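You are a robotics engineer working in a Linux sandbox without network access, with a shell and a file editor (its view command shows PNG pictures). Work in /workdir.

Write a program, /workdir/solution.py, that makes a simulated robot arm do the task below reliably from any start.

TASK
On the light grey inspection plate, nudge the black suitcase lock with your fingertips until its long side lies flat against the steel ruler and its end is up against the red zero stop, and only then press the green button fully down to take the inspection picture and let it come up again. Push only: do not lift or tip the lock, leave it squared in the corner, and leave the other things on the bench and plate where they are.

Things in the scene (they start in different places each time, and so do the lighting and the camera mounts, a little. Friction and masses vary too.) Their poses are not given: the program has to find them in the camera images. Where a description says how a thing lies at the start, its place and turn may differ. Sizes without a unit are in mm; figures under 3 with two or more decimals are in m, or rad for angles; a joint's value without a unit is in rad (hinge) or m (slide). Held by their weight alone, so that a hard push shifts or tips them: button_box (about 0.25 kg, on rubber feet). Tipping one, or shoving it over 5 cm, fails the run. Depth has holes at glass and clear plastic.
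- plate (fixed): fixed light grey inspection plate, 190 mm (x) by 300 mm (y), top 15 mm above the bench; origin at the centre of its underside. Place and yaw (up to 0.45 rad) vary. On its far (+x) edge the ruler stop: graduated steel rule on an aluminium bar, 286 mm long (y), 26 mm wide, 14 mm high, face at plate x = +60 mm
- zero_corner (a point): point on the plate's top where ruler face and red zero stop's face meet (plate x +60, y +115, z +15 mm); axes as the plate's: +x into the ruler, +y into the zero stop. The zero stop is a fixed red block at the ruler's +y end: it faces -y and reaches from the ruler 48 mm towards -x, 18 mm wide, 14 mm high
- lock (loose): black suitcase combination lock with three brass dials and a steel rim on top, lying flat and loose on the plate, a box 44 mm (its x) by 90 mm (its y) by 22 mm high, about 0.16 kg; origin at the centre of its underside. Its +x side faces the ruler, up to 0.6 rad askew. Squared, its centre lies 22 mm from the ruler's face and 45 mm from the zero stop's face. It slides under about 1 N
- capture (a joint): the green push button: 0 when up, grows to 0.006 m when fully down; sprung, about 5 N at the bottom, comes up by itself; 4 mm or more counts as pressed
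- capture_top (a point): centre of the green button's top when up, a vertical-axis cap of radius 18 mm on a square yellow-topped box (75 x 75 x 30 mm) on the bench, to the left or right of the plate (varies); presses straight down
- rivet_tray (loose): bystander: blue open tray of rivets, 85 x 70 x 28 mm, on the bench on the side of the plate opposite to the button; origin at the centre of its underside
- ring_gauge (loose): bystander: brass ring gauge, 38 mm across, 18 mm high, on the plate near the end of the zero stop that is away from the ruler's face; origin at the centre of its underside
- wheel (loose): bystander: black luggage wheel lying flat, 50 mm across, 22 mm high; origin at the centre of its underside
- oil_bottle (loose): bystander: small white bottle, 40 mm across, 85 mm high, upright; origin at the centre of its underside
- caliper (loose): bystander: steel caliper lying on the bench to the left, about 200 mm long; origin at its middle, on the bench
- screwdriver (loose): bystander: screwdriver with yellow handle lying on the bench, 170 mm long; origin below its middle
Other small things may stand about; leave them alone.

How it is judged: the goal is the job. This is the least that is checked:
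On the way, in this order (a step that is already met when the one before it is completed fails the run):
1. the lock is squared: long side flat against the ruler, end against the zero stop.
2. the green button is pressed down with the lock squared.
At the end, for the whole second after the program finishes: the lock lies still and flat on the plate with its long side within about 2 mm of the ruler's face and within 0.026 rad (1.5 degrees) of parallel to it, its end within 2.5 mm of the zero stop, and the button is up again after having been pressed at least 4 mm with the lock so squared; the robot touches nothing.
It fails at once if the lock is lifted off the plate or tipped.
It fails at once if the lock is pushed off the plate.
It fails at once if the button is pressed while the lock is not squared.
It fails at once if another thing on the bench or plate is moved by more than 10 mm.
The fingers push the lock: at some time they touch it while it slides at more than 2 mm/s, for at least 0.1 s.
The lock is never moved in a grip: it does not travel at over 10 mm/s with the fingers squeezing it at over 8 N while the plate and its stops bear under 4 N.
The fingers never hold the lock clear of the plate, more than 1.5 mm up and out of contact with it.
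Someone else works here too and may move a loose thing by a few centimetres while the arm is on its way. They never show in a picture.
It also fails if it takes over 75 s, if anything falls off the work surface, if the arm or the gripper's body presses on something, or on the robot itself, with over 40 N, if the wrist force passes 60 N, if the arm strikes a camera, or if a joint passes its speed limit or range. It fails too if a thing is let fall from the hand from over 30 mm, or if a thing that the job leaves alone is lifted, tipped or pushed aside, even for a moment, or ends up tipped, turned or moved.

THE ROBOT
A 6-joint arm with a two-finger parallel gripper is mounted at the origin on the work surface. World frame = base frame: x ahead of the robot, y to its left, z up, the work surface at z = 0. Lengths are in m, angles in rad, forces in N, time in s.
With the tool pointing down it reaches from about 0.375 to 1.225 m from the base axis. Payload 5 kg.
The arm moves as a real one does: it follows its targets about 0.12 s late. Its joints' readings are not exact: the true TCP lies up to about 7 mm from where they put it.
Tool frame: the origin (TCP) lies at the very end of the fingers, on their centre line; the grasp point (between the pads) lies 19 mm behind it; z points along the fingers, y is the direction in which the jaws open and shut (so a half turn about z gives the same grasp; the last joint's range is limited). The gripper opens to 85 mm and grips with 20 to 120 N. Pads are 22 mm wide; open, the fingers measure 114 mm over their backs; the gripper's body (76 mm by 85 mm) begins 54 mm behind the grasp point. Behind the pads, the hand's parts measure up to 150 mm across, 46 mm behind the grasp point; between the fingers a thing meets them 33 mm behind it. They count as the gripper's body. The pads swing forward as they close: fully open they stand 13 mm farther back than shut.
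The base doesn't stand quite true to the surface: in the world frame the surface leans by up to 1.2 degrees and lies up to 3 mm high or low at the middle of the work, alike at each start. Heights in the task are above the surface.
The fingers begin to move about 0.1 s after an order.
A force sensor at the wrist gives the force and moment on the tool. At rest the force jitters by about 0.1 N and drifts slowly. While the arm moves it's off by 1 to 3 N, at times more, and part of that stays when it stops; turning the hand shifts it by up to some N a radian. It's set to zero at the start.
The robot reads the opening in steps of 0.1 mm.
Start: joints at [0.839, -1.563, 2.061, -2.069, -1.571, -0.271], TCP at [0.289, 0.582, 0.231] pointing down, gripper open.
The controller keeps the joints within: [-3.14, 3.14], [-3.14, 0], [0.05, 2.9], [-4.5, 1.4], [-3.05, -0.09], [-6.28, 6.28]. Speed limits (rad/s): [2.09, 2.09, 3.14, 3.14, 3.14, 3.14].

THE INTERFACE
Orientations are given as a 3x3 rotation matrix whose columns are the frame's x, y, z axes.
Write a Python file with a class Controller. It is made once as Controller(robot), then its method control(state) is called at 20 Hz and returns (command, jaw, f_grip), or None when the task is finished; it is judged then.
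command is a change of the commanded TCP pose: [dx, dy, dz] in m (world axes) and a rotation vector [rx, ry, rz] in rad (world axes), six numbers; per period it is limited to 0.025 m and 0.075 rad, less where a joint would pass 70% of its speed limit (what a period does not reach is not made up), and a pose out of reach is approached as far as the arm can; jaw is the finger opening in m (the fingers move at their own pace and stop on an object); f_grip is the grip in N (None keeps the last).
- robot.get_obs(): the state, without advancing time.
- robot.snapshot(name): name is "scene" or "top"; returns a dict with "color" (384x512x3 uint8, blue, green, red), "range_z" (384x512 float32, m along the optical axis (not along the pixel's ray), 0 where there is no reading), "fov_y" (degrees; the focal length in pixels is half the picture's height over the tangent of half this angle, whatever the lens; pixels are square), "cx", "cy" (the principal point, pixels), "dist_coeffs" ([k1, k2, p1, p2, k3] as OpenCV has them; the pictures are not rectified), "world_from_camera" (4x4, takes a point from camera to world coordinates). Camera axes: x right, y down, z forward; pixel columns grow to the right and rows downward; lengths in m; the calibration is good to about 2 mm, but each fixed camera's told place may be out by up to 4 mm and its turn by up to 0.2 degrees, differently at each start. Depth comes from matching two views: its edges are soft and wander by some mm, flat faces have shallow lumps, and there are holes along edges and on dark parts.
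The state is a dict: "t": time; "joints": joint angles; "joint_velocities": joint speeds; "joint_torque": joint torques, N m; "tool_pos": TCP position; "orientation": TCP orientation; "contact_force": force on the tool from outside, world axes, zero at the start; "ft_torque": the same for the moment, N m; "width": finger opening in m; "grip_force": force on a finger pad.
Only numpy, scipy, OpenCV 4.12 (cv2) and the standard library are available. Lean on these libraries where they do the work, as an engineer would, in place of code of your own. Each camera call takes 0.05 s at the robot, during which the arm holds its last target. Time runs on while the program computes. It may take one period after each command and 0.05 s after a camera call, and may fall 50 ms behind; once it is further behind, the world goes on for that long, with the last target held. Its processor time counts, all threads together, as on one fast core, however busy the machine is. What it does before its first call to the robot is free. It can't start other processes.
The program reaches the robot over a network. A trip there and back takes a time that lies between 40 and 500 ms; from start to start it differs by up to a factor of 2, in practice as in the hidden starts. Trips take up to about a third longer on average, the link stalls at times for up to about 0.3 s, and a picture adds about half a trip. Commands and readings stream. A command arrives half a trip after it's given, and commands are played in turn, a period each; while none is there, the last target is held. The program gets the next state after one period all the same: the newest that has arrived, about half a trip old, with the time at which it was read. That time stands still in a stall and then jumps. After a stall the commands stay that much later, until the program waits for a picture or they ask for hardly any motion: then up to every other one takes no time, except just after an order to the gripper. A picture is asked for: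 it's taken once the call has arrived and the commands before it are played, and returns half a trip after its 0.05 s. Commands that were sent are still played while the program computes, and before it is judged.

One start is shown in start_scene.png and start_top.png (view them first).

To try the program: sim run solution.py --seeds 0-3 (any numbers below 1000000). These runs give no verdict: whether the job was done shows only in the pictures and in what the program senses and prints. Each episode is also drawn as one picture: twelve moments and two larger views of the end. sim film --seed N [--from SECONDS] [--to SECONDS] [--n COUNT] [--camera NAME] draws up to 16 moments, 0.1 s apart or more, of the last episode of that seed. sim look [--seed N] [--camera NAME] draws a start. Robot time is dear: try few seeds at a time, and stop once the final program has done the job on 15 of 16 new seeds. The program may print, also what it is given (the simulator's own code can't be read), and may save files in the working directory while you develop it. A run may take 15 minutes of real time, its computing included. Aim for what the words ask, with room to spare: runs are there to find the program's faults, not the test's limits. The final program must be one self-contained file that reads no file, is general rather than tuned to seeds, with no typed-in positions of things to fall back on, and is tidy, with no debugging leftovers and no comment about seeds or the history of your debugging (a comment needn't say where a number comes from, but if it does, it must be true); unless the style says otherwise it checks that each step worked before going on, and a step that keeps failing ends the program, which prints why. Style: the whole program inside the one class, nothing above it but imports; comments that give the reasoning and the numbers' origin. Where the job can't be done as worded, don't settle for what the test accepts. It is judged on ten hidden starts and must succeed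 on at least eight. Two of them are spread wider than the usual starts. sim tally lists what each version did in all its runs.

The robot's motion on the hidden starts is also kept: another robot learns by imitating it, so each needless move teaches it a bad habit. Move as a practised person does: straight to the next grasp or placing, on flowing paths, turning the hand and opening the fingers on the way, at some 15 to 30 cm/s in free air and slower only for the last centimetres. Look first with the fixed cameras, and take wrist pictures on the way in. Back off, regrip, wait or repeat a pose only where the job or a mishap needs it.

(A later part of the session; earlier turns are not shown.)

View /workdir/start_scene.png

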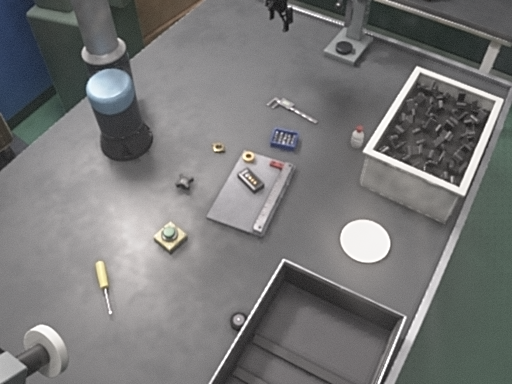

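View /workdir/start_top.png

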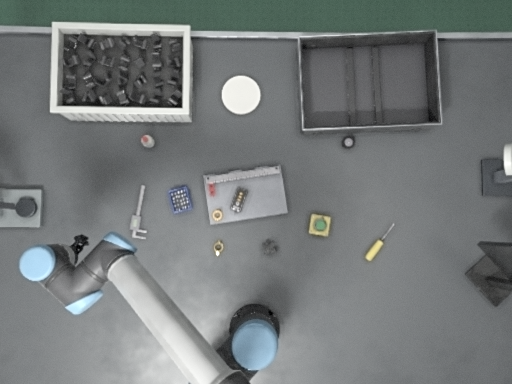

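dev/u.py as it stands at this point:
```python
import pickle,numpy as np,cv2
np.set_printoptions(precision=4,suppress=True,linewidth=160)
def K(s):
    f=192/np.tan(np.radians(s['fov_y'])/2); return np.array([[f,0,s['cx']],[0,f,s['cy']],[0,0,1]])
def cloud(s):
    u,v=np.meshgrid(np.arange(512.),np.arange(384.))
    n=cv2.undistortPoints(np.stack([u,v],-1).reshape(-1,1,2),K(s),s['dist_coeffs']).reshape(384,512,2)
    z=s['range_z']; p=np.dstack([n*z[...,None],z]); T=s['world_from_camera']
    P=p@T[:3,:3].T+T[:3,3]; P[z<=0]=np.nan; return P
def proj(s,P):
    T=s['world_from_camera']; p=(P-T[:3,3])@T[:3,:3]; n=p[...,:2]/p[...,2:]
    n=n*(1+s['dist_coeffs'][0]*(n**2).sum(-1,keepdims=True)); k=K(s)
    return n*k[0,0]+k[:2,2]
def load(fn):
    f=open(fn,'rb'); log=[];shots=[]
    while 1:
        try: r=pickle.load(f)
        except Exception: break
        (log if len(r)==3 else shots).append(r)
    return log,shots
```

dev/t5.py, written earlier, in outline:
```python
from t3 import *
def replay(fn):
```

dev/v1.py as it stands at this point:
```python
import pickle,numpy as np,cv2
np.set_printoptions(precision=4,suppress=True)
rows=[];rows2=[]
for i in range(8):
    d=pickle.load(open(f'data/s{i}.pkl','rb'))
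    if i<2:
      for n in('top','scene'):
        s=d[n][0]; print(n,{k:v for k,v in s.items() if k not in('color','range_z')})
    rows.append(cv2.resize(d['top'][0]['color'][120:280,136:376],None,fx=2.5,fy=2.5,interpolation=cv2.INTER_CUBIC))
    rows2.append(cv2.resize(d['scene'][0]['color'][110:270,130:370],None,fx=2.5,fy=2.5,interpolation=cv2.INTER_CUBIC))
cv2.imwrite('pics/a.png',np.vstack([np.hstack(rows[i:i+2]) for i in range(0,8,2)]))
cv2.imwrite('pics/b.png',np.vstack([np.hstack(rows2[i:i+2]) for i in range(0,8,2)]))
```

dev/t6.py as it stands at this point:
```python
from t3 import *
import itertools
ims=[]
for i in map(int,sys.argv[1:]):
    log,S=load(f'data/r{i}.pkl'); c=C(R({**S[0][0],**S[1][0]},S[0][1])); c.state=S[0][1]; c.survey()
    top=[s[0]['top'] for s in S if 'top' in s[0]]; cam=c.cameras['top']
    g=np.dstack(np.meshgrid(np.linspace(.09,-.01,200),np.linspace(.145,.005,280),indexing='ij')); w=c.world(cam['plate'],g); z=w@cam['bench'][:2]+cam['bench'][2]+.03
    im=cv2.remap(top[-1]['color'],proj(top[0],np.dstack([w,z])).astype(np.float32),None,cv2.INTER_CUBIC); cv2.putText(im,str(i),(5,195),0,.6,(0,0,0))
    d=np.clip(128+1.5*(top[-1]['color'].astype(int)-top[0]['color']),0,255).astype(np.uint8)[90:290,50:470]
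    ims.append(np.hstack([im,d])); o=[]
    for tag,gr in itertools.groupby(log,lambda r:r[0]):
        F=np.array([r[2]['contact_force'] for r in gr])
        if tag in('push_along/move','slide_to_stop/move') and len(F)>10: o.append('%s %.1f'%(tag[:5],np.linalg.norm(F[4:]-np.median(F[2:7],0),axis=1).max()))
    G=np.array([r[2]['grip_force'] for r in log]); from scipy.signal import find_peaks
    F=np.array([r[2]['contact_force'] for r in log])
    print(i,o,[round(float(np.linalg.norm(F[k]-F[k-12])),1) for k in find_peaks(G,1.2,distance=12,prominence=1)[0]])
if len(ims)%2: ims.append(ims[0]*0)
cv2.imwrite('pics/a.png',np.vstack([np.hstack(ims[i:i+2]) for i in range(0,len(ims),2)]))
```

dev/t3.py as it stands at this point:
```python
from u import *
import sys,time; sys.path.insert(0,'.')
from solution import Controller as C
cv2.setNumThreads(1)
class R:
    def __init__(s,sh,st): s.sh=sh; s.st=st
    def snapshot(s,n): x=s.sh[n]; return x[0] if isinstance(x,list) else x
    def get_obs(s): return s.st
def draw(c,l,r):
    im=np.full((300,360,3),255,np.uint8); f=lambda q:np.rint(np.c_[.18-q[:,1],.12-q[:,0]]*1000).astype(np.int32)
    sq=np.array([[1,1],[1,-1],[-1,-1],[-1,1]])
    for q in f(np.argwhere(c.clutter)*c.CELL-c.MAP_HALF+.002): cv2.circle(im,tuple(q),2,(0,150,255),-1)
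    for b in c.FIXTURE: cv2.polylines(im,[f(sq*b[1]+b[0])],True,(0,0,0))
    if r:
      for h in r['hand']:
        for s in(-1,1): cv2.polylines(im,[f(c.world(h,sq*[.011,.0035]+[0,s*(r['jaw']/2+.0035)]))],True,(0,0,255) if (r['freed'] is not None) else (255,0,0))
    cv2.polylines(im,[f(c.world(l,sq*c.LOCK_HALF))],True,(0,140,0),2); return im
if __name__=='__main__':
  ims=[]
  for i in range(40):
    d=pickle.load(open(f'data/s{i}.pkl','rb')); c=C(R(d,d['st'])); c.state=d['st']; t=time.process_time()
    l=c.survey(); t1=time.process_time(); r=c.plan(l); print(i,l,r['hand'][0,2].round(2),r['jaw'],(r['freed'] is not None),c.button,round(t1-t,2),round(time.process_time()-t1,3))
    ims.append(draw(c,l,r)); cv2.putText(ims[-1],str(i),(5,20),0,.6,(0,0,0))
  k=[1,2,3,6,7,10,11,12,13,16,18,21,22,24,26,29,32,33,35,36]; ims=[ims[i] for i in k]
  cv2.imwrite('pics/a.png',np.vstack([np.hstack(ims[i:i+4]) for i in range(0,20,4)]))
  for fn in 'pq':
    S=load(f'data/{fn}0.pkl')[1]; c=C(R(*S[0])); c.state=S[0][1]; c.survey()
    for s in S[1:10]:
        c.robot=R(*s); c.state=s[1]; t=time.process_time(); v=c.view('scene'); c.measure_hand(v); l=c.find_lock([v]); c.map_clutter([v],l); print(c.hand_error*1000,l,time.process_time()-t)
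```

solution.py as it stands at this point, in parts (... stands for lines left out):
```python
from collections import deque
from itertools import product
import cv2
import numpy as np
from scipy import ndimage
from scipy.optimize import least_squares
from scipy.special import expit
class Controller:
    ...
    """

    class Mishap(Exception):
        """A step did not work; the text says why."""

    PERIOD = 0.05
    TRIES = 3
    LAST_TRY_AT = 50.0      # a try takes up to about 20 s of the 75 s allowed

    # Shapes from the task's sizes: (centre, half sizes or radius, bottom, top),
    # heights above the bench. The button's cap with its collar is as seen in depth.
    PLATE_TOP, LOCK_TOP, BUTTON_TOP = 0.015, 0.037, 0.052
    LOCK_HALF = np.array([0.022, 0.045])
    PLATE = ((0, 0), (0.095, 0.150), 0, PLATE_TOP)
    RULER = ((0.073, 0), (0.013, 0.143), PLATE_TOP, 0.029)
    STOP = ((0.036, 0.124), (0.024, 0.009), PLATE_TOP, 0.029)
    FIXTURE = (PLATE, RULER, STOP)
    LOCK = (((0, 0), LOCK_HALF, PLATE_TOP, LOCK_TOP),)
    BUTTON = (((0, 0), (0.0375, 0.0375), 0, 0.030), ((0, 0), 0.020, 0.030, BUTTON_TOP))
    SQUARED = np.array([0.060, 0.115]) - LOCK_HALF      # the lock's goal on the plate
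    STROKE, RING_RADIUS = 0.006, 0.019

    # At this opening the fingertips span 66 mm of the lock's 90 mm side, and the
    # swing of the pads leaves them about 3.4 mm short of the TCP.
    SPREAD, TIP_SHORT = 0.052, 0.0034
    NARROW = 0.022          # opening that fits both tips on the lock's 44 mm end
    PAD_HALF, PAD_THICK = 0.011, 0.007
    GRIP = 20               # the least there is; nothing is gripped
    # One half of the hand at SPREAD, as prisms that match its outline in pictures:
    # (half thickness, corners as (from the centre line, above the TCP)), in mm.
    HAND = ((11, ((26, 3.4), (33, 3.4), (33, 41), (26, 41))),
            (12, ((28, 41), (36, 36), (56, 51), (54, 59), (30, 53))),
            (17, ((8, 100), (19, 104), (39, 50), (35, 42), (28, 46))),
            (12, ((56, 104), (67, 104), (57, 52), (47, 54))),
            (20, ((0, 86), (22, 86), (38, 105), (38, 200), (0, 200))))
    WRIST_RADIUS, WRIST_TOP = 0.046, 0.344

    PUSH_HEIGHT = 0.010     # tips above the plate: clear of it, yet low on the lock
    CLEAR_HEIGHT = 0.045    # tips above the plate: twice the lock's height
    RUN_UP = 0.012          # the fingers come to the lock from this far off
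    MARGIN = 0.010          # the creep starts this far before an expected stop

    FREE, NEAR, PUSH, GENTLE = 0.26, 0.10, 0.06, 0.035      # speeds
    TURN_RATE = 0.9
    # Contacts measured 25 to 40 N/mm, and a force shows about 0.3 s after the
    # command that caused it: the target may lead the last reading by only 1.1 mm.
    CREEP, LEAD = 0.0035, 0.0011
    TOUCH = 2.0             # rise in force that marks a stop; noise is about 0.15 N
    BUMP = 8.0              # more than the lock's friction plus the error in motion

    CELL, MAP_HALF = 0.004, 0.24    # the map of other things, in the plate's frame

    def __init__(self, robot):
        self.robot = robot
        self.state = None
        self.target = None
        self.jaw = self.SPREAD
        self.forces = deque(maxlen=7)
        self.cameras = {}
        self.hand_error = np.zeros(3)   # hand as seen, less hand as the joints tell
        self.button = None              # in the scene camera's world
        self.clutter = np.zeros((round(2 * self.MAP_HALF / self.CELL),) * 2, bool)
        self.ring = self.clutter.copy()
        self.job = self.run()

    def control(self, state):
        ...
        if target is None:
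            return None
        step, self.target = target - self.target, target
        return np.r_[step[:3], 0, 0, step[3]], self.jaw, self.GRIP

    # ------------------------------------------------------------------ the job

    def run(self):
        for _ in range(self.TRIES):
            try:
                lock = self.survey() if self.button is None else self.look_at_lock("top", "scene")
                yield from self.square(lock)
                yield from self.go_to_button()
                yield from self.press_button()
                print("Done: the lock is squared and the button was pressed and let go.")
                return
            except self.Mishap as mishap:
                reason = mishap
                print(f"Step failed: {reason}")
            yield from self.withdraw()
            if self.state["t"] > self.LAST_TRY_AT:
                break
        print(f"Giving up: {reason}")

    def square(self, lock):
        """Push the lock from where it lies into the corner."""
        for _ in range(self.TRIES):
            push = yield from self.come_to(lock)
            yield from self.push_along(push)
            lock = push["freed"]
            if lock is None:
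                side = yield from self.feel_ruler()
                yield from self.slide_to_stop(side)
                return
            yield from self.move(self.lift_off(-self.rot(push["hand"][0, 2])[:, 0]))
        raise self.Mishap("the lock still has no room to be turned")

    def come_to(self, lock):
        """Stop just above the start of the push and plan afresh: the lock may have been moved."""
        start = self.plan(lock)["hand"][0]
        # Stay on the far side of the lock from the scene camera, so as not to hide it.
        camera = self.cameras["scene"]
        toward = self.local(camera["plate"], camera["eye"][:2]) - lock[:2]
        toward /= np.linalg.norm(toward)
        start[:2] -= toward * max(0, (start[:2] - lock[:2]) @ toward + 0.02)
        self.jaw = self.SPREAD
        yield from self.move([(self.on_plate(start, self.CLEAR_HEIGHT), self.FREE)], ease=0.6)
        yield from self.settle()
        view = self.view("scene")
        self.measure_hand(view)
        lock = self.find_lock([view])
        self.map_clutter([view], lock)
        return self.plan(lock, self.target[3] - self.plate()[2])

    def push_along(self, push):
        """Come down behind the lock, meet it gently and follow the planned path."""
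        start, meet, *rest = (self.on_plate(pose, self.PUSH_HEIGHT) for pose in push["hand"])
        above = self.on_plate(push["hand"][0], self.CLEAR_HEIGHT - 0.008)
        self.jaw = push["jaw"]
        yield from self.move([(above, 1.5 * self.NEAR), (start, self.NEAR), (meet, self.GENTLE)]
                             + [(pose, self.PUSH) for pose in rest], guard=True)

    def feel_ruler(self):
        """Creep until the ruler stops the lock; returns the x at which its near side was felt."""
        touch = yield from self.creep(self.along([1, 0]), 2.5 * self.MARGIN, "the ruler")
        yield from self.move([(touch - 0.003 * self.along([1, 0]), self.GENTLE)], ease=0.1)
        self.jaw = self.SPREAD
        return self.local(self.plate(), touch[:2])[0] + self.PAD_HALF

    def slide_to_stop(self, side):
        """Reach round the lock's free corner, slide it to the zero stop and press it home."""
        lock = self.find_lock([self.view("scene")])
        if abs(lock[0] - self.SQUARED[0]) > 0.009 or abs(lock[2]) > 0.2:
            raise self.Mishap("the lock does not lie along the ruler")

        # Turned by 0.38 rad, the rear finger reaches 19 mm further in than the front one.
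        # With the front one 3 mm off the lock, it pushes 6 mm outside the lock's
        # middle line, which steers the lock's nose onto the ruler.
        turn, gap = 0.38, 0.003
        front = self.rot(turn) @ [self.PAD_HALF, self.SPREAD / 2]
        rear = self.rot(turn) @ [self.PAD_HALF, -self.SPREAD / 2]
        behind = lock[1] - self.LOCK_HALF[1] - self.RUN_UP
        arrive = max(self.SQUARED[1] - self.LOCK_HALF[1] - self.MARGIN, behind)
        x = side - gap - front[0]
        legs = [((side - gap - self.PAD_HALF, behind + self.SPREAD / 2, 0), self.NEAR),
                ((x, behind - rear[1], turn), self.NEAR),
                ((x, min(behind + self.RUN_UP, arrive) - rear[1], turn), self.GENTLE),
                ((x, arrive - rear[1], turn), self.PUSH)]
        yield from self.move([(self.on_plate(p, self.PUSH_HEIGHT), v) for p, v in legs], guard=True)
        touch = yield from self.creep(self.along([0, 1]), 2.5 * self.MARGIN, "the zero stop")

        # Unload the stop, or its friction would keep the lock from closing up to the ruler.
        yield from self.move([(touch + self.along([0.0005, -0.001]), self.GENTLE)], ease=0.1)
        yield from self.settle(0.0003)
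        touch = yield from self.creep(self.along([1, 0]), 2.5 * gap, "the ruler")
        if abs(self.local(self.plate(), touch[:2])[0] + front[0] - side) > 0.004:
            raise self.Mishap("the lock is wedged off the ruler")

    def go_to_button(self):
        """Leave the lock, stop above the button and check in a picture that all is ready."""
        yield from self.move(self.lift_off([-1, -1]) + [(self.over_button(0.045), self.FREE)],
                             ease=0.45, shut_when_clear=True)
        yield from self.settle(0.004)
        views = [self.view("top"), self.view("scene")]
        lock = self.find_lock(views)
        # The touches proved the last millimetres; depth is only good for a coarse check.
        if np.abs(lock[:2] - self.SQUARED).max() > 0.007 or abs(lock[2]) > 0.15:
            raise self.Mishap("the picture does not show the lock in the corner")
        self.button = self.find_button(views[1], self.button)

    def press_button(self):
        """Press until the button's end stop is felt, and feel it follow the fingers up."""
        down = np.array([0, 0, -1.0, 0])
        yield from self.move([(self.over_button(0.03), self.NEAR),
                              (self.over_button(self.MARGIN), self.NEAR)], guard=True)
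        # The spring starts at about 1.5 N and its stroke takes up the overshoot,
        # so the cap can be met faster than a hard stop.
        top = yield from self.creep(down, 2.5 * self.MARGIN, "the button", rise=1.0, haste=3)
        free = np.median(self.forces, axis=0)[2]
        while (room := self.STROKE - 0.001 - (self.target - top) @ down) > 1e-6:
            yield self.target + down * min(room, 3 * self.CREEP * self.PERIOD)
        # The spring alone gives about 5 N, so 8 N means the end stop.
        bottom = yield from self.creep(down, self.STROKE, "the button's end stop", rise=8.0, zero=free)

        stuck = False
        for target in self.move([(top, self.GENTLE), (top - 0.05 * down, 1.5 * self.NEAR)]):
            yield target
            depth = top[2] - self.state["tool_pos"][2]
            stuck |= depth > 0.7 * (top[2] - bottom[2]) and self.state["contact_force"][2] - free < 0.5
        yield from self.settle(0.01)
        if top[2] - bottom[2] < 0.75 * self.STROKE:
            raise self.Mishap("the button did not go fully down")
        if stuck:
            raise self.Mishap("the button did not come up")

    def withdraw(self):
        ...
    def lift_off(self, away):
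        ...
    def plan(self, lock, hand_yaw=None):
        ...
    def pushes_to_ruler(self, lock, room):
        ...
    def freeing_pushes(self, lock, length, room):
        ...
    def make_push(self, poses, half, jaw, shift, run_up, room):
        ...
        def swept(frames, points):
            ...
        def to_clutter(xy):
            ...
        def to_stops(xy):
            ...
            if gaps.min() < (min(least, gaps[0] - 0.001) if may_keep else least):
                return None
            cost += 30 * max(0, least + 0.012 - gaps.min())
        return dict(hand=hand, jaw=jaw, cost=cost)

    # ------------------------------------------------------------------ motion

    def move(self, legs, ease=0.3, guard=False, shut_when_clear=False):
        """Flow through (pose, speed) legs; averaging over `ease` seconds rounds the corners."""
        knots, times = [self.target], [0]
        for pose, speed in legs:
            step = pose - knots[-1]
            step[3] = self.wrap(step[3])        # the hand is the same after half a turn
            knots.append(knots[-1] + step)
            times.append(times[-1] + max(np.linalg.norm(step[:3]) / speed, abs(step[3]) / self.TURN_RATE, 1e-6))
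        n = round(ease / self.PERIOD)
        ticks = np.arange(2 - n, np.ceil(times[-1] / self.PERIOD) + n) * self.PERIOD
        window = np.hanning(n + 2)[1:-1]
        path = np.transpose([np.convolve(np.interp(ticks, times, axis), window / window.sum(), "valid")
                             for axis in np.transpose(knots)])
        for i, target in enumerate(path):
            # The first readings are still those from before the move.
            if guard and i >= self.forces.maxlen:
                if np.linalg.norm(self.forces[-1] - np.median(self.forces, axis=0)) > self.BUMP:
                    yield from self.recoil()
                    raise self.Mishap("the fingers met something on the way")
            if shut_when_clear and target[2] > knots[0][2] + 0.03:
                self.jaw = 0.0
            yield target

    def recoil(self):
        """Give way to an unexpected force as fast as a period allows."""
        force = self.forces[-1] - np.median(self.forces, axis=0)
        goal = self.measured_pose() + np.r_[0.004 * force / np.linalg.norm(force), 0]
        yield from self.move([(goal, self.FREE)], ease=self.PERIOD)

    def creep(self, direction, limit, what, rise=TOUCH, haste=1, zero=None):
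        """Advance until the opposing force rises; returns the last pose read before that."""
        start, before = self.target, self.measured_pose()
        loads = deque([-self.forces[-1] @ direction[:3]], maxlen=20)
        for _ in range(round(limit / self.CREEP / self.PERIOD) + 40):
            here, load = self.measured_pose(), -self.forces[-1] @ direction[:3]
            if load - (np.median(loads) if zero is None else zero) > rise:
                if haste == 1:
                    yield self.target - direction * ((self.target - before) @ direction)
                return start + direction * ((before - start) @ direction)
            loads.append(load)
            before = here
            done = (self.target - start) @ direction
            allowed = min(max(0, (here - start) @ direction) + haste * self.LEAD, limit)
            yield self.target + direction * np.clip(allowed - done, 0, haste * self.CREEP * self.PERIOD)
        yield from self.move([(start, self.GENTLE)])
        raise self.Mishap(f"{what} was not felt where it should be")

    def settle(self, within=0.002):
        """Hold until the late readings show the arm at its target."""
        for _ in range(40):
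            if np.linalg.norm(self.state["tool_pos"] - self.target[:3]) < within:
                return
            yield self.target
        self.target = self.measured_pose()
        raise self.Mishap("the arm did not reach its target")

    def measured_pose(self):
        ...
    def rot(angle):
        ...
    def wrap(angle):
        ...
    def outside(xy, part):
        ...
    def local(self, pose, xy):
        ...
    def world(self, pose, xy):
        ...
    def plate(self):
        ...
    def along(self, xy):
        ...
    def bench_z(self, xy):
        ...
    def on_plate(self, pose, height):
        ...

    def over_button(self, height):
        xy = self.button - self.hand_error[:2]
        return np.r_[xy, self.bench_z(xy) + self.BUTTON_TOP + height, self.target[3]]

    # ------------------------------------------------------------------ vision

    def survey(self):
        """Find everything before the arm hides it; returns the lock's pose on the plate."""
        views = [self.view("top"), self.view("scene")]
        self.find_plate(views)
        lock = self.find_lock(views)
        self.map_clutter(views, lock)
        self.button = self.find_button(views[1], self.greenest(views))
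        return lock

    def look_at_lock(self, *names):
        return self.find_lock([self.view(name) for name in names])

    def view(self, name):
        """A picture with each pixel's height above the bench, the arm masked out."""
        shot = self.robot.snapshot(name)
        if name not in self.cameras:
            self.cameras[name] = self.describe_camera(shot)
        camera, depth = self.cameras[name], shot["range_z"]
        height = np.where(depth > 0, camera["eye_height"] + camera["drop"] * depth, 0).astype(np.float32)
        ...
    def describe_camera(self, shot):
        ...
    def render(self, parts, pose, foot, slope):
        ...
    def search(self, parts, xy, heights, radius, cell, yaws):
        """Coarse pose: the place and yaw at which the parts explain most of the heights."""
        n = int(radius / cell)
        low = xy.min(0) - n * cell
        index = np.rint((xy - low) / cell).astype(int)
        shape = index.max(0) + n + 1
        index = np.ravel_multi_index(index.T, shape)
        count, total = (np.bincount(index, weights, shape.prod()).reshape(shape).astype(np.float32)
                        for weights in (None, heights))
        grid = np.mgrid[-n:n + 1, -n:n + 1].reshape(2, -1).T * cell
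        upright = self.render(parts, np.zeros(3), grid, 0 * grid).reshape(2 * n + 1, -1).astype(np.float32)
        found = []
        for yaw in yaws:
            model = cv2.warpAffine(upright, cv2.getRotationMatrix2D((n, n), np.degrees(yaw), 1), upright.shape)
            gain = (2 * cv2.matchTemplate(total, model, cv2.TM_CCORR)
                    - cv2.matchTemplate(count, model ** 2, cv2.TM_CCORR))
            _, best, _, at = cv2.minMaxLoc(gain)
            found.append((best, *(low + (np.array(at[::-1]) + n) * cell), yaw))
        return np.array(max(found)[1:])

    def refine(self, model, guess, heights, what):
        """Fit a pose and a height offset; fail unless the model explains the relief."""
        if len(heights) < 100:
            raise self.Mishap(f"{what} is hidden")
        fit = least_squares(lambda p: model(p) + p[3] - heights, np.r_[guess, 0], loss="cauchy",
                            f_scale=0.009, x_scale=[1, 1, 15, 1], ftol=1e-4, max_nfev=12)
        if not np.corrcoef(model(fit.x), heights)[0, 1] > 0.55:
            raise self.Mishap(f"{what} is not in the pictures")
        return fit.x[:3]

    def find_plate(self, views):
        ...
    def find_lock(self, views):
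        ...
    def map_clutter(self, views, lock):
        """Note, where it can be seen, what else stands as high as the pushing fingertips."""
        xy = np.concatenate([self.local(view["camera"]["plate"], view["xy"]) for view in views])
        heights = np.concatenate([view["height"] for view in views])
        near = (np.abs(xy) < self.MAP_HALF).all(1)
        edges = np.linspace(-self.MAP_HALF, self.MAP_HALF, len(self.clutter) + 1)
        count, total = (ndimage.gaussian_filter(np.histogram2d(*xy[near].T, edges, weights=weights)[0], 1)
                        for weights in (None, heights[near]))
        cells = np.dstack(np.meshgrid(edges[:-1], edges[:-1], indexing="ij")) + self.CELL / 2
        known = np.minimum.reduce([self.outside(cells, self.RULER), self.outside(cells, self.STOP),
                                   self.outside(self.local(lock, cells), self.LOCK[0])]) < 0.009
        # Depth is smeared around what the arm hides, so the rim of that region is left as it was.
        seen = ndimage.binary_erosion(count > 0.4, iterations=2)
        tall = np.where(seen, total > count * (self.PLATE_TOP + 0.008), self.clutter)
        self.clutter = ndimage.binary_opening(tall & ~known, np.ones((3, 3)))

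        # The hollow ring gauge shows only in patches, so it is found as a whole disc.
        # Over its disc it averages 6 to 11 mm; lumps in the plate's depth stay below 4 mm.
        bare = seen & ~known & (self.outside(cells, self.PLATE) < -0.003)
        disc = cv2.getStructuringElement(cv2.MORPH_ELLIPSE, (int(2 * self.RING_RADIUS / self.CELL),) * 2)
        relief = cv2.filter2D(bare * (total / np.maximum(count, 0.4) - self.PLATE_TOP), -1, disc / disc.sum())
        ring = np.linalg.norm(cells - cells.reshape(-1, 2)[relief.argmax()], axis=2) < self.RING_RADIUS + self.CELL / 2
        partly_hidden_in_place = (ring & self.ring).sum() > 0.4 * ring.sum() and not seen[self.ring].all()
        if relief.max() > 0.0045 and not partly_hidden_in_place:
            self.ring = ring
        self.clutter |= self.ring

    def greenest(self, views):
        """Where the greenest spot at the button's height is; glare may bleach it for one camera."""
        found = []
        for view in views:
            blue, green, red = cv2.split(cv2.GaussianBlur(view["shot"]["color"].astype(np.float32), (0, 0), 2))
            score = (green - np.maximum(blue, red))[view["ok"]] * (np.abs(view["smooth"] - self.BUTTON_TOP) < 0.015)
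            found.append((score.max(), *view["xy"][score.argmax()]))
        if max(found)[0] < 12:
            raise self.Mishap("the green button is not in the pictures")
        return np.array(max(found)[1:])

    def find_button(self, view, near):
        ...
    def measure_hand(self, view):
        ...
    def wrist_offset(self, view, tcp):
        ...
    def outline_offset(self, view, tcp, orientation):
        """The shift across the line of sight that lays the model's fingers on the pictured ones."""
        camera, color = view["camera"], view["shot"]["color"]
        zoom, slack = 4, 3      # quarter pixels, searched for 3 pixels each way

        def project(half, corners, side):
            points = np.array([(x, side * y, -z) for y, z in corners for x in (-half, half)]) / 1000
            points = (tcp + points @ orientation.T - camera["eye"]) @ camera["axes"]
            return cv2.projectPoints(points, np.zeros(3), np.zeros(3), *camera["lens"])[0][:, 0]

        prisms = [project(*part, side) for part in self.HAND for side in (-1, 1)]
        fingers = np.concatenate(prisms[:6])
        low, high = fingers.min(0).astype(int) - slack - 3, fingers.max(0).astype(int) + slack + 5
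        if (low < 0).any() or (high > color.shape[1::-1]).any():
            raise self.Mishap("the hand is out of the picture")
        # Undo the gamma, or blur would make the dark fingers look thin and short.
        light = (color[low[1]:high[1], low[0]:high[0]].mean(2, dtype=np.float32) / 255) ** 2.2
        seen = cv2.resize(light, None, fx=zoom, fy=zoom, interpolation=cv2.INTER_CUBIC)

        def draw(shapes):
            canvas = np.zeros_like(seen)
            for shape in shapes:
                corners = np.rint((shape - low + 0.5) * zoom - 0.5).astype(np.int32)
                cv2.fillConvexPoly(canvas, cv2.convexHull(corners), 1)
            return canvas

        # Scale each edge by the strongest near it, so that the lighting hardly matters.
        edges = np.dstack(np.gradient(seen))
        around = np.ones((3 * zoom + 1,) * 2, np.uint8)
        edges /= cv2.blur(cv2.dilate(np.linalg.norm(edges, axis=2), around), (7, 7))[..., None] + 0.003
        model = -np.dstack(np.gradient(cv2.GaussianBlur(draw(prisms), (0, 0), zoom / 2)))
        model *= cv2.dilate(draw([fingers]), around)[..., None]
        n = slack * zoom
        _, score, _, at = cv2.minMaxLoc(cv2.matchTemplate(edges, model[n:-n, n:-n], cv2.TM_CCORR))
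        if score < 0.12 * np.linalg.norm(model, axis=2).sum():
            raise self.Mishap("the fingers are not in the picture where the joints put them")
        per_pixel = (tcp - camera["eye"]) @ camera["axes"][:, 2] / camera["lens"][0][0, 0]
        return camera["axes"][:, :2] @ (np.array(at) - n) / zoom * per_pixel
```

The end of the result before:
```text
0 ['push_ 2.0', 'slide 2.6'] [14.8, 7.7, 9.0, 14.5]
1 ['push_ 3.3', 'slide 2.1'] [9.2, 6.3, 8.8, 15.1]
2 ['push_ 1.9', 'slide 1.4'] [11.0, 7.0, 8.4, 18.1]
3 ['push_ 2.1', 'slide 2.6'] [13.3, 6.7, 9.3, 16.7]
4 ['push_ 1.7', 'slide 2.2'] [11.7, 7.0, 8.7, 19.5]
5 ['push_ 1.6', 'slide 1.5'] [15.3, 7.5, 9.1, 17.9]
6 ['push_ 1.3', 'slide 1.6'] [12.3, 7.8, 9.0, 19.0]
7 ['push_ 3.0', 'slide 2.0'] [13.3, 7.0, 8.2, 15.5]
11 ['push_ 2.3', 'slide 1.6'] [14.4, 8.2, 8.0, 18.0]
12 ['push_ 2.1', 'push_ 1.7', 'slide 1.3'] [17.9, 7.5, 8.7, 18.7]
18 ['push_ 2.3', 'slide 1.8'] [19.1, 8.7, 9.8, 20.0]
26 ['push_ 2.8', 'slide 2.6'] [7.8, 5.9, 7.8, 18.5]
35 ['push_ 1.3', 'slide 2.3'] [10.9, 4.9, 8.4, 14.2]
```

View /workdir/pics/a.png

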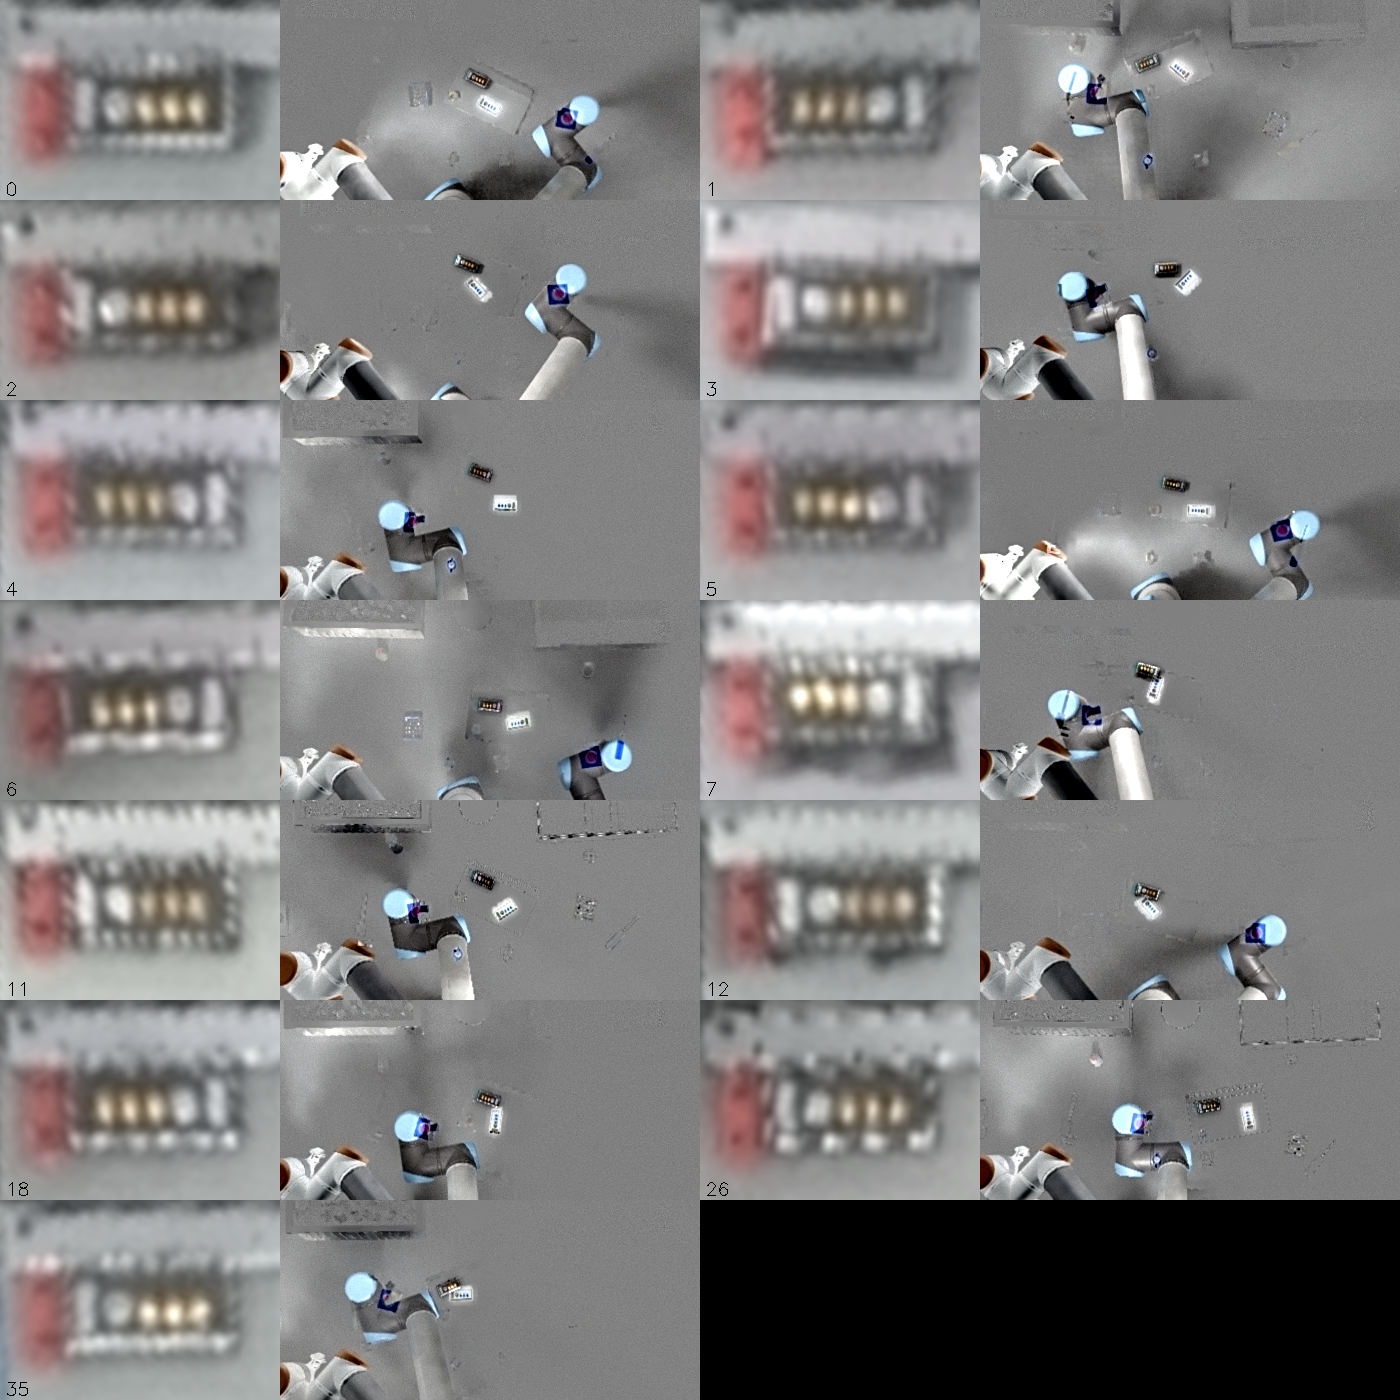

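```bash
cd /workdir; cat > dev/t7.py <<'E'
from u import *
S=[pickle.load(open(f'data/s{i}.pkl','rb'))['scene'][0] for i in range(40)]
for x in(.33,.45,.6,.75):
    print(x,[(y,int(min(proj(s,np.array([x,y,.405]))[1] for s in S)),int(min(proj(s,np.array([x+.02,y-.035,.27]))[1] for s in S))) for y in(0,.1,.2,.3,.4)])
for i in (0,1,2,3,4,5,6,7,11,12,18,26,35):
    log,_=load(f'data/r{i}.pkl'); k=[j for j,r in enumerate(log) if r[0]=='run/press_button'][0]
    F=np.array([r[2]['contact_force'][2] for r in log]); print(i,(F[k-14:k+20]-np.median(F[k-8:k-1])).round(1)[np.r_[0:16,18:34:3]])
E
python3 dev/t7.py
sed 's/        if not np.corrcoef/        print(what[4:],round(np.corrcoef(model(fit.x), heights)[0, 1],2),end=" ")\n&/; s/        if score < 0.12/        print("sc",round(score\/np.linalg.norm(model, axis=2).sum(),2),(np.array(at)-n)\/zoom,end=" ")\n&/' solution.py > /tmp/solution.py
cat > dev/t8.py <<'E'
import sys; sys.path.insert(0,'/tmp'); import solution
from t5 import *
for i in (0,1,2,3,4,5,6,7,11,12,18,26,35):
    c,l,S=replay(f'data/r{i}.pkl')
    for s in (S[-3],S[-1]):
        c.robot=R(*s); c.state=s[1]; v=c.view('scene'); c.find_lock([v])
    c.find_button(v,c.button); print()
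E
python3 dev/t8.py
```

```text
0.33 [(0, 73, 120), (0.1, 55, 101), (0.2, 39, 83), (0.3, 22, 65), (0.4, 6, 49)]
0.45 [(0, 90, 138), (0.1, 71, 117), (0.2, 52, 97), (0.3, 34, 78), (0.4, 17, 61)]
0.6 [(0, 113, 160), (0.1, 90, 137), (0.2, 69, 115), (0.3, 50, 95), (0.4, 33, 77)]
0.75 [(0, 135, 184), (0.1, 110, 158), (0.2, 88, 135), (0.3, 67, 114), (0.4, 49, 94)]
0 [-0.   0.2 -0.3 -0.1 -0.1 -0.2  0.  -0.1  0.1 -0.  -0.2  0.1  0.   0.1  1.2  1.7  2.4  3.5  4.1  4.3  4.1  5. ]
1 [-0.3 -0.2 -0.3 -0.  -0.1 -0.1  0.  -0.1  0.1  0.  -0.2 -0.2  0.  -0.   1.1  1.6  2.4  3.1  3.9  4.1  4.2  4.9]
2 [-0.  -0.   0.   0.3  0.2 -0.2  0.3  0.2  0.3 -0.   0.  -0.1 -0.2  0.1  1.4  2.   2.9  3.6  4.4  4.8  5.1 12.5]
3 [-0.2 -0.2 -0.2  0.  -0.2 -0.1  0.3  0.2  0.  -0.3  0.1 -0.1 -0.1 -0.1  0.8  2.1  2.3  3.1  3.8  3.9  4.1  4.5]
4 [ 0.3  0.1  0.1 -0.1 -0.  -0.1  0.3 -0.   0.3 -0.   0.   0.  -0.1  0.3  1.8  1.9  2.8  3.7  4.5  4.6  5.  11.6]
5 [-0.1  0.   0.  -0.1  0.3  0.2  0.3  0.2  0.   0.  -0.3 -0.1 -0.2 -0.3  1.5  2.   2.9  3.6  4.2  4.4  4.6  6.8]
6 [-0.1  0.3  0.2  0.1  0.1 -0.2 -0.3 -0.2  0.   0.1  0.1 -0.2  0.5  0.3  1.8  1.9  2.7  4.   4.6  4.6  4.9  8.6]
7 [ 0.1 -0.2 -0.1  0.2 -0.3  0.   0.  -0.   0.1 -0.   0.  -0.   0.  -0.2  1.5  1.9  2.9  3.8  4.7  4.7  4.8 12.6]
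11 [ 0.5  0.1  0.4  0.4  0.   0.1  0.4  0.2  0.  -0.3 -0.3  0.  -0.2  0.2  1.7  1.8  2.3  3.3  4.3  4.5  4.9  9.1]
12 [-0.2 -0.4 -0.3 -0.4 -0.2 -0.2  0.   0.   0.   0.1 -0.2 -0.3 -0.1 -0.3  1.4  1.6  2.5  3.8  3.8  4.2  4.4  8.5]
18 [-0.2 -0.2 -0.   0.1  0.2  0.  -0.1  0.   0.2  0.3  0.1 -0.2 -0.1 -0.2  1.1  1.8  2.6  3.5  3.9  4.3  4.7  4.7]
26 [ 0.3  0.2 -0.1  0.1  0.1 -0.2 -0.1  0.   0.   0.  -0.1  0.  -0.1  0.   1.7  1.3  2.8  3.4  4.   4.3  4.8 11.3]
35 [ 0.2  0.2  0.  -0.1 -0.  -0.3 -0.2 -0.1 -0.1  0.   0.1  0.2  0.  -0.   1.4  1.4  2.3  3.3  3.8  4.3  4.4  4.9]
plate 0.85 plate 0.93 lock 0.89 button 0.97 sc 0.44 [ 0.25 -1.25] lock 0.94 lock 0.95 lock 0.93 button 0.98 
plate 0.86 plate 0.92 lock 0.88 button 0.97 sc 0.49 [ 0.25 -0.5 ] lock 0.92 lock 0.95 lock 0.92 button 0.97 
plate 0.86 plate 0.91 lock 0.9 button 0.98 sc 0.46 [-0.5  -1.25] lock 0.92 lock 0.93 lock 0.92 button 0.98 
plate 0.85 plate 0.92 lock 0.91 button 0.97 sc 0.4 [-0.25 -1.25] lock 0.95 lock 0.95 lock 0.92 button 0.97 
plate 0.84 plate 0.94 lock 0.88 button 0.96 sc 0.51 [ 0.   -1.25] lock 0.94 lock 0.95 lock 0.95 button 0.97 
plate 0.84 plate 0.89 lock 0.89 button 0.98 sc 0.56 [-1.  -0.5] lock 0.94 lock 0.95 lock 0.93 button 0.98 
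plate 0.85 plate 0.94 lock 0.91 button 0.97 sc 0.54 [-0.5 -1. ] lock 0.94 lock 0.95 lock 0.95 button 0.98 
plate 0.86 plate 0.94 lock 0.89 button 0.97 sc 0.44 [ 0.25 -1.  ] lock 0.94 lock 0.93 lock 0.92 button 0.97 
plate 0.84 plate 0.92 lock 0.89 button 0.97 sc 0.46 [-1.  -0.5] lock 0.95 lock 0.95 lock 0.94 button 0.98 
plate 0.87 plate 0.89 lock 0.89 button 0.98 sc 0.27 [ 0.25 -0.25] lock 0.94 lock 0.94 lock 0.93 button 0.98 
plate 0.84 plate 0.93 lock 0.84 button 0.96 sc 0.46 [-0.25 -1.  ] lock 0.94 lock 0.94 lock 0.94 button 0.97 
plate 0.87 plate 0.93 lock 0.88 button 0.98 sc 0.45 [ 0.25 -1.75] lock 0.94 lock 0.96 lock 0.95 button 0.97 
plate 0.87 plate 0.91 lock 0.9 button 0.97 sc 0.54 [-0.75  0.  ] lock 0.94 lock 0.94 lock 0.95 button 0.97
```

```bash
cd /workdir; python3 - <<'E'
s=open('solution.py').read()
def rep(a,b):
    global s
    assert s.count(a)==1,a; s=s.replace(a,b)
def between(a,b,new):
    global s
    i=s.index(a); j=s.index(b,i); s=s[:i]+new+s[j:]
rep("LAST_TRY_AT = 50.0      # a try takes up to about 20 s of the 75 s allowed","LAST_TRY_AT = 46.0      # a try takes up to about 26 s of the 75 s allowed")
between("    # One half of the hand at SPREAD","    HAND =",'''    # One half of the hand at SPREAD, as prisms that match its outline in pictures: pad,
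    # knuckle, two links and body, each (half thickness, corners (aside, above the TCP)) in mm.
''')
rep("    WRIST_RADIUS, WRIST_TOP = 0.046, 0.344\n",'''    OUTLINE_LIFT = 3.5      # mm; drawn this much higher, it agrees with where the stops are felt
    WRIST_RADIUS, WRIST_TOP = 0.046, 0.344      # the wrist's size in depth pictures
''')
rep("    MARGIN = 0.010          # the creep starts this far before an expected stop\n",
'''    # Stops are felt about 1.6 mm (rms) from where they are seen; the creep starts well before.
    MARGIN = 0.007
''')
rep("0.26, 0.10, 0.06, 0.035","0.26, 0.10, 0.07, 0.035")
between("    def run(self):","    def square(",'''    def run(self):
        for _ in range(self.TRIES):
            try:
                if not self.squared:
                    yield from self.square(self.survey())
                yield from self.go_to_button()
                yield from self.press_button()
                print("Done: the lock is squared and the button was pressed and let go.")
                return
            except self.Mishap as mishap:
                reason = mishap
                print(f"Step failed: {reason}")
            yield from self.withdraw()
            if self.state["t"] > self.LAST_TRY_AT:
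                break
        print(f"Giving up: {reason}")

''')
rep("        self.clutter = np.zeros((round","        self.squared = False\n        self.clutter = np.zeros((round")
rep('''                yield from self.slide_to_stop(side)
''','''                yield from self.slide_to_stop(side)
                self.squared = True
''')
between("    def come_to(","    def push_along(",'''    def come_to(self, lock):
        """Stop just above the start of the push, measure the hand there, and return the push.

        If the lock has been moved meanwhile, follow it and look again.
        """
        camera, push = self.cameras["scene"], self.plan(lock)
        self.jaw = self.SPREAD
        for _ in range(self.TRIES):
            # Stay on the far side of the lock from the scene camera, so as not to hide it.
            start = push["hand"][0].copy()
            toward = self.local(camera["plate"], camera["eye"][:2]) - lock[:2]
            toward /= np.linalg.norm(toward)
            start[:2] -= toward * max(0, (start[:2] - lock[:2]) @ toward + 0.02)
            yield from self.move([(self.on_plate(start, self.CLEAR_HEIGHT), self.FREE)], ease=0.6)
            yield from self.settle()
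            view = self.view("scene")
            self.measure_hand(view)
            expected, lock = lock, self.find_lock([view])
            self.map_clutter([view], lock)
            push = self.plan(lock, hand_yaw=start[2])
            if np.linalg.norm(lock[:2] - expected[:2]) < 0.015:
                return push
        raise self.Mishap("the lock keeps being moved")

''')
rep('''                ((x, arrive - rear[1], turn), self.PUSH)]''','''                ((x - veer * (arrive - behind), arrive - rear[1], turn), self.PUSH)]''')
rep('''        turn, gap = 0.38, 0.003
''','''        # The slide veers off the ruler by about the error in the plate's yaw, so as not to bind.
        turn, gap, veer = 0.38, 0.003, 0.005
''')
rep('''self.along([1, 0]), 2.5 * gap, "the ruler")
        if abs(self.local(self.plate(), touch[:2])[0] + front[0] - side) > 0.004:
''','''self.along([1, 0]), 3 * gap, "the ruler")
        if self.local(self.plate(), touch[:2])[0] + front[0] < side - gap:
            yield from self.move(self.lift_off([-1, -1]))
''')
s=s.replace("2.5 * self.MARGIN","3 * self.MARGIN")
rep('''        yield from self.move(self.lift_off([-1, -1]) + [(self.over_button(0.045), self.FREE)],
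                             ease=0.45, shut_when_clear=True)
''','''        above = self.over_button(0.045)     # high enough for the scene camera to see the cap
        legs = self.lift_off([-1, -1]) if self.target[2] < above[2] else []
        for target in self.move(legs + [(above, self.FREE)], ease=0.45):
            if target[2] > self.bench_z(target[:2]) + self.LOCK_TOP + 0.015:
                self.jaw = 0.0
            yield target
''')
rep('''> 0.007 or abs(lock[2]) > 0.15:
''','''> 0.009 or abs(lock[2]) > 0.15:
            self.squared = False
''')
rep("ease=0.3, guard=False, shut_when_clear=False)","ease=0.3, guard=False)")
rep('''            if shut_when_clear and target[2] > knots[0][2] + 0.03:
                self.jaw = 0.0
''','')
rep('"the button", rise=1.0, haste=3)','"the button", rise=1.5, onset=0.75, soft=True)')
rep("free = np.median(self.forces, axis=0)[2]\n","free = np.percentile(self.forces, 30, axis=0)[2]    # the last readings are of the spring\n")
rep('''self.STROKE, "the button's end stop", rise=8.0, zero=free)''','''self.STROKE, "the button's end stop", rise=7.5, onset=7.5, zero=free)''')
rep("so 8 N means","so 7.5 N means")
rep("min(room, 3 * self.CREEP * self.PERIOD)","min(room, self.SOFT_HASTE * self.CREEP * self.PERIOD)")
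rep("    TOUCH = 2.0 ","    SOFT_HASTE = 3          # onto the button's spring, the lead is half its stroke\n    TOUCH = 2.0 ")
between("    def creep(","    def settle(",'''    def creep(self, direction, limit, what, rise=TOUCH, onset=TOUCH, zero=None, soft=False):
        """Advance until the opposing force is up by `rise`; returns where it passed `onset`.

        Unless `zero` is given, the force counts from its recent median, which takes out
        the sensor's offset and the lock's friction.
        """
        haste = self.SOFT_HASTE if soft else 1
        start, touch = self.target, self.target
        loads = deque(maxlen=20)
        for _ in range(round(limit / self.CREEP / self.PERIOD) + 40):
            gone = (self.measured_pose() - start) @ direction
            loads.append(-self.forces[-1] @ direction[:3])
            load = loads[-1] - (np.median(loads) if zero is None else zero)
            # The first readings are from the end of the faster move before, and noisier.
            if load > (rise if gone > -0.001 else self.BUMP):
                if not soft:
                    yield touch
                return touch
            if load < onset:
                touch = start + direction * gone
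            allowed = min(max(gone, 0) + haste * self.LEAD, limit) - (self.target - start) @ direction
            yield self.target + direction * np.clip(allowed, 0, haste * self.CREEP * self.PERIOD)
        yield from self.move([(start, self.GENTLE)])
        raise self.Mishap(f"{what} was not felt where it should be")

''')
between("    def survey(","    def view(",'''    def survey(self):
        """Look with both cameras; returns the lock's pose on the plate.

        The plate and the button are searched for only the first time, before the arm hides them.
        """
        views = [self.view("top"), self.view("scene")]
        if self.button is None:
            self.find_plate(views)
            self.button = self.find_button(views[1], self.greenest(views))
        lock = self.find_lock(views)
        self.map_clutter(views, lock)
        return lock

''')
between("        # Over its disc it averages","        bare = seen","")
between("        ring = np.linalg.norm(cells","        self.clutter |= self.ring",'''        if seen[self.ring].all():
            centre = cells.reshape(-1, 2)[relief.argmax()]
            self.ring = np.linalg.norm(cells - centre, axis=2) < self.RING_RADIUS + self.CELL / 2
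''')
rep("so it is found as a whole disc.\n","so it is found as a whole disc:\n        # the highest one on the zero stop's half of the plate. While hidden, it stays put.\n")
rep("(self.outside(cells, self.PLATE) < -0.003)\n","(self.outside(cells, self.PLATE) < -0.003) & (cells[..., 1] > 0)\n")
rep('''        return np.array(max(found)[1:])

    def refine''','''        return np.array(max(found)[1:])

    def refine''')
open('solution.py','w').write(s)
t=s.replace("            _, best, _, at = cv2.minMaxLoc(gain)\n","            _, best, _, at = cv2.minMaxLoc(gain); G=gain if not found else np.maximum(G,gain)\n").replace('''        return np.array(max(found)[1:])

    def refine''','''        _,b,_,at=cv2.minMaxLoc(G); cv2.circle(G,at,int(n*1.3),-1,-1); print('second',round(G.max()/b,2),end=' ')
        return np.array(max(found)[1:])

    def refine''').replace("        self.clutter |= self.ring","        self.clutter |= self.ring; print('ring',(cells[self.ring].mean(0)*1000).round(),(self.clutter&~self.ring&(self.outside(cells,self.PLATE)<0)).sum(),end=' ')")
open('/tmp/solution.py','w').write(t)
E
sed "s#insert(0,'.')#insert(0,'/tmp')#" dev/t3.py > dev/t3b.py; OMP_NUM_THREADS=1 python3 dev/t3b.py | cut -c1-75| head -40; python3 dev/t8.py | sed 's/second [-0-9.]* //g'
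```

```text
second 0.55 second -0.18 second -0.03 ring [-62. 126.] 0 0 [-0.0337 -0.0161
second 0.35 second -0.14 second -0.03 ring [-62. 110.] 2 1 [-0.0309 -0.041 
second 0.74 second -0.19 second -0.02 ring [-70. 122.] 0 2 [-0.036   0.0011
second 0.34 second -0.15 second 0.0 ring [-58. 114.] 4 3 [-0.0151 -0.0055  
second 0.56 second -0.15 second -0.0 ring [-58. 122.] 0 4 [-0.0458 -0.0638 
second 0.46 second -0.16 second -0.01 ring [-66. 126.] 0 5 [-0.0437 -0.043 
second 0.46 second -0.2 second -0.01 ring [-66. 114.] 0 6 [-0.0131 -0.0423 
second 0.54 second -0.1 second -0.01 ring [-58. 118.] 0 7 [-0.0163  0.0244 
second 0.63 second -0.08 second 0.17 ring [-66. 118.] 0 8 [-0.0208 -0.0131 
second 0.57 second -0.2 second 0.02 ring [-70. 118.] 1 9 [-0.0192 -0.0131 -
second 0.61 second -0.17 second -0.01 ring [-62. 122.] 0 10 [-0.0263 -0.050
second 0.56 second -0.21 second -0.01 ring [-58. 122.] 0 11 [-0.0345 -0.054
second 0.65 second -0.12 second 0.01 ring [-58. 122.] 0 12 [-0.0133  0.0423
second 0.49 second -0.16 second -0.01 ring [-58. 126.] 0 13 [-0.0229 -0.040
second 0.59 second -0.17 second -0.03 ring [-66. 126.] 1 14 [-0.0244 -0.016
second 0.45 second -0.15 second -0.01 ring [-62. 130.] 0 15 [-0.0174  0.034
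second 0.4 second -0.18 second -0.01 ring [-70. 126.] 0 16 [-0.0303 -0.0573
second 0.62 second -0.12 second -0.01 ring [-62. 110.] 1 17 [-0.0485 -0.044
second 0.47 second -0.18 second 0.02 ring [-66. 114.] 0 18 [-0.0311  0.0129
second 0.43 second -0.1 second -0.01 ring [-66. 130.] 0 19 [-0.035  -0.0192
second 0.34 second -0.14 second -0.01 ring [-62. 118.] 0 20 [-0.0538 -0.003
second 0.4 second -0.15 second 0.0 ring [-54. 122.] 0 21 [-0.019  -0.068   
second 0.54 second -0.17 second 0.06 ring [-70. 122.] 0 22 [-0.011   0.0319
second 0.36 second -0.16 second -0.0 ring [-58. 118.] 1 23 [-0.0148 -0.0755
second 0.59 second -0.13 second -0.01 ring [-62. 122.] 0 24 [-0.0364 -0.041
second 0.55 second -0.18 second -0.01 ring [-66. 114.] 0 25 [-0.0283 -0.074
second 0.56 second -0.19 second -0.01 ring [-66. 110.] 0 26 [-0.0331 -0.072
second 0.52 second -0.18 second -0.01 ring [-70. 126.] 0 27 [-0.0592 -0.038
second 0.43 second -0.15 second -0.01 ring [-66. 122.] 0 28 [-0.0197 -0.042
second 0.33 second -0.21 second -0.01 ring [-70. 114.] 1 29 [-0.0259 -0.072
second 0.67 second -0.2 second 0.02 ring [-66. 118.] 0 30 [-0.0282 -0.0531 
second 0.34 second -0.15 second -0.01 ring [-54. 114.] 0 31 [ 0.0007 -0.056
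second 0.59 second -0.18 second -0.01 ring [-62. 122.] 0 32 [-0.0163  0.027
second 0.57 second -0.07 second -0.0 ring [-66. 118.] 0 33 [-0.0174 -0.0125
second 0.43 second -0.14 second -0.01 ring [-66. 126.] 0 34 [-0.0509 -0.072
second 0.44 second 0.68 second -0.03 ring [-58. 126.] 0 35 [-0.0064  0.0371
second 0.54 second -0.17 second -0.01 ring [-66. 118.] 0 36 [-0.0186 -0.081
second 0.4 second -0.15 second -0.01 ring [-70. 114.] 0 37 [-0.0468 -0.069 
second 0.3 second -0.09 second -0.01 ring [-62. 118.] 1 38 [-0.0078 -0.0569
second 0.56 second -0.2 second -0.01 ring [-54. 122.] 0 39 [ 0.0065  0.0031
ring [-62. 126.] 0 ring [-62. 126.] 0 
ring [-62. 110.] 1 ring [-62. 110.] 1 
ring [-70. 122.] 0 ring [-70. 126.] 5 
ring [-58. 114.] 2 ring [-58. 114.] 4 
ring [-54. 122.] 0 ring [-54. 122.] 0 
ring [-66. 126.] 0 ring [-70. 126.] 8 
ring [-66. 114.] 0 ring [-62. 114.] 0 
ring [-62. 118.] 0 ring [-62. 118.] 0 
ring [-58. 122.] 0 ring [-62. 122.] 6 
ring [-58. 126.] 0 ring [-58. 126.] 0 
ring [-66. 114.] 0 ring [-66. 114.] 0 
ring [-66. 110.] 0 ring [-66. 110.] 3 
ring [-58. 126.] 0 ring [-58. 126.] 0
```

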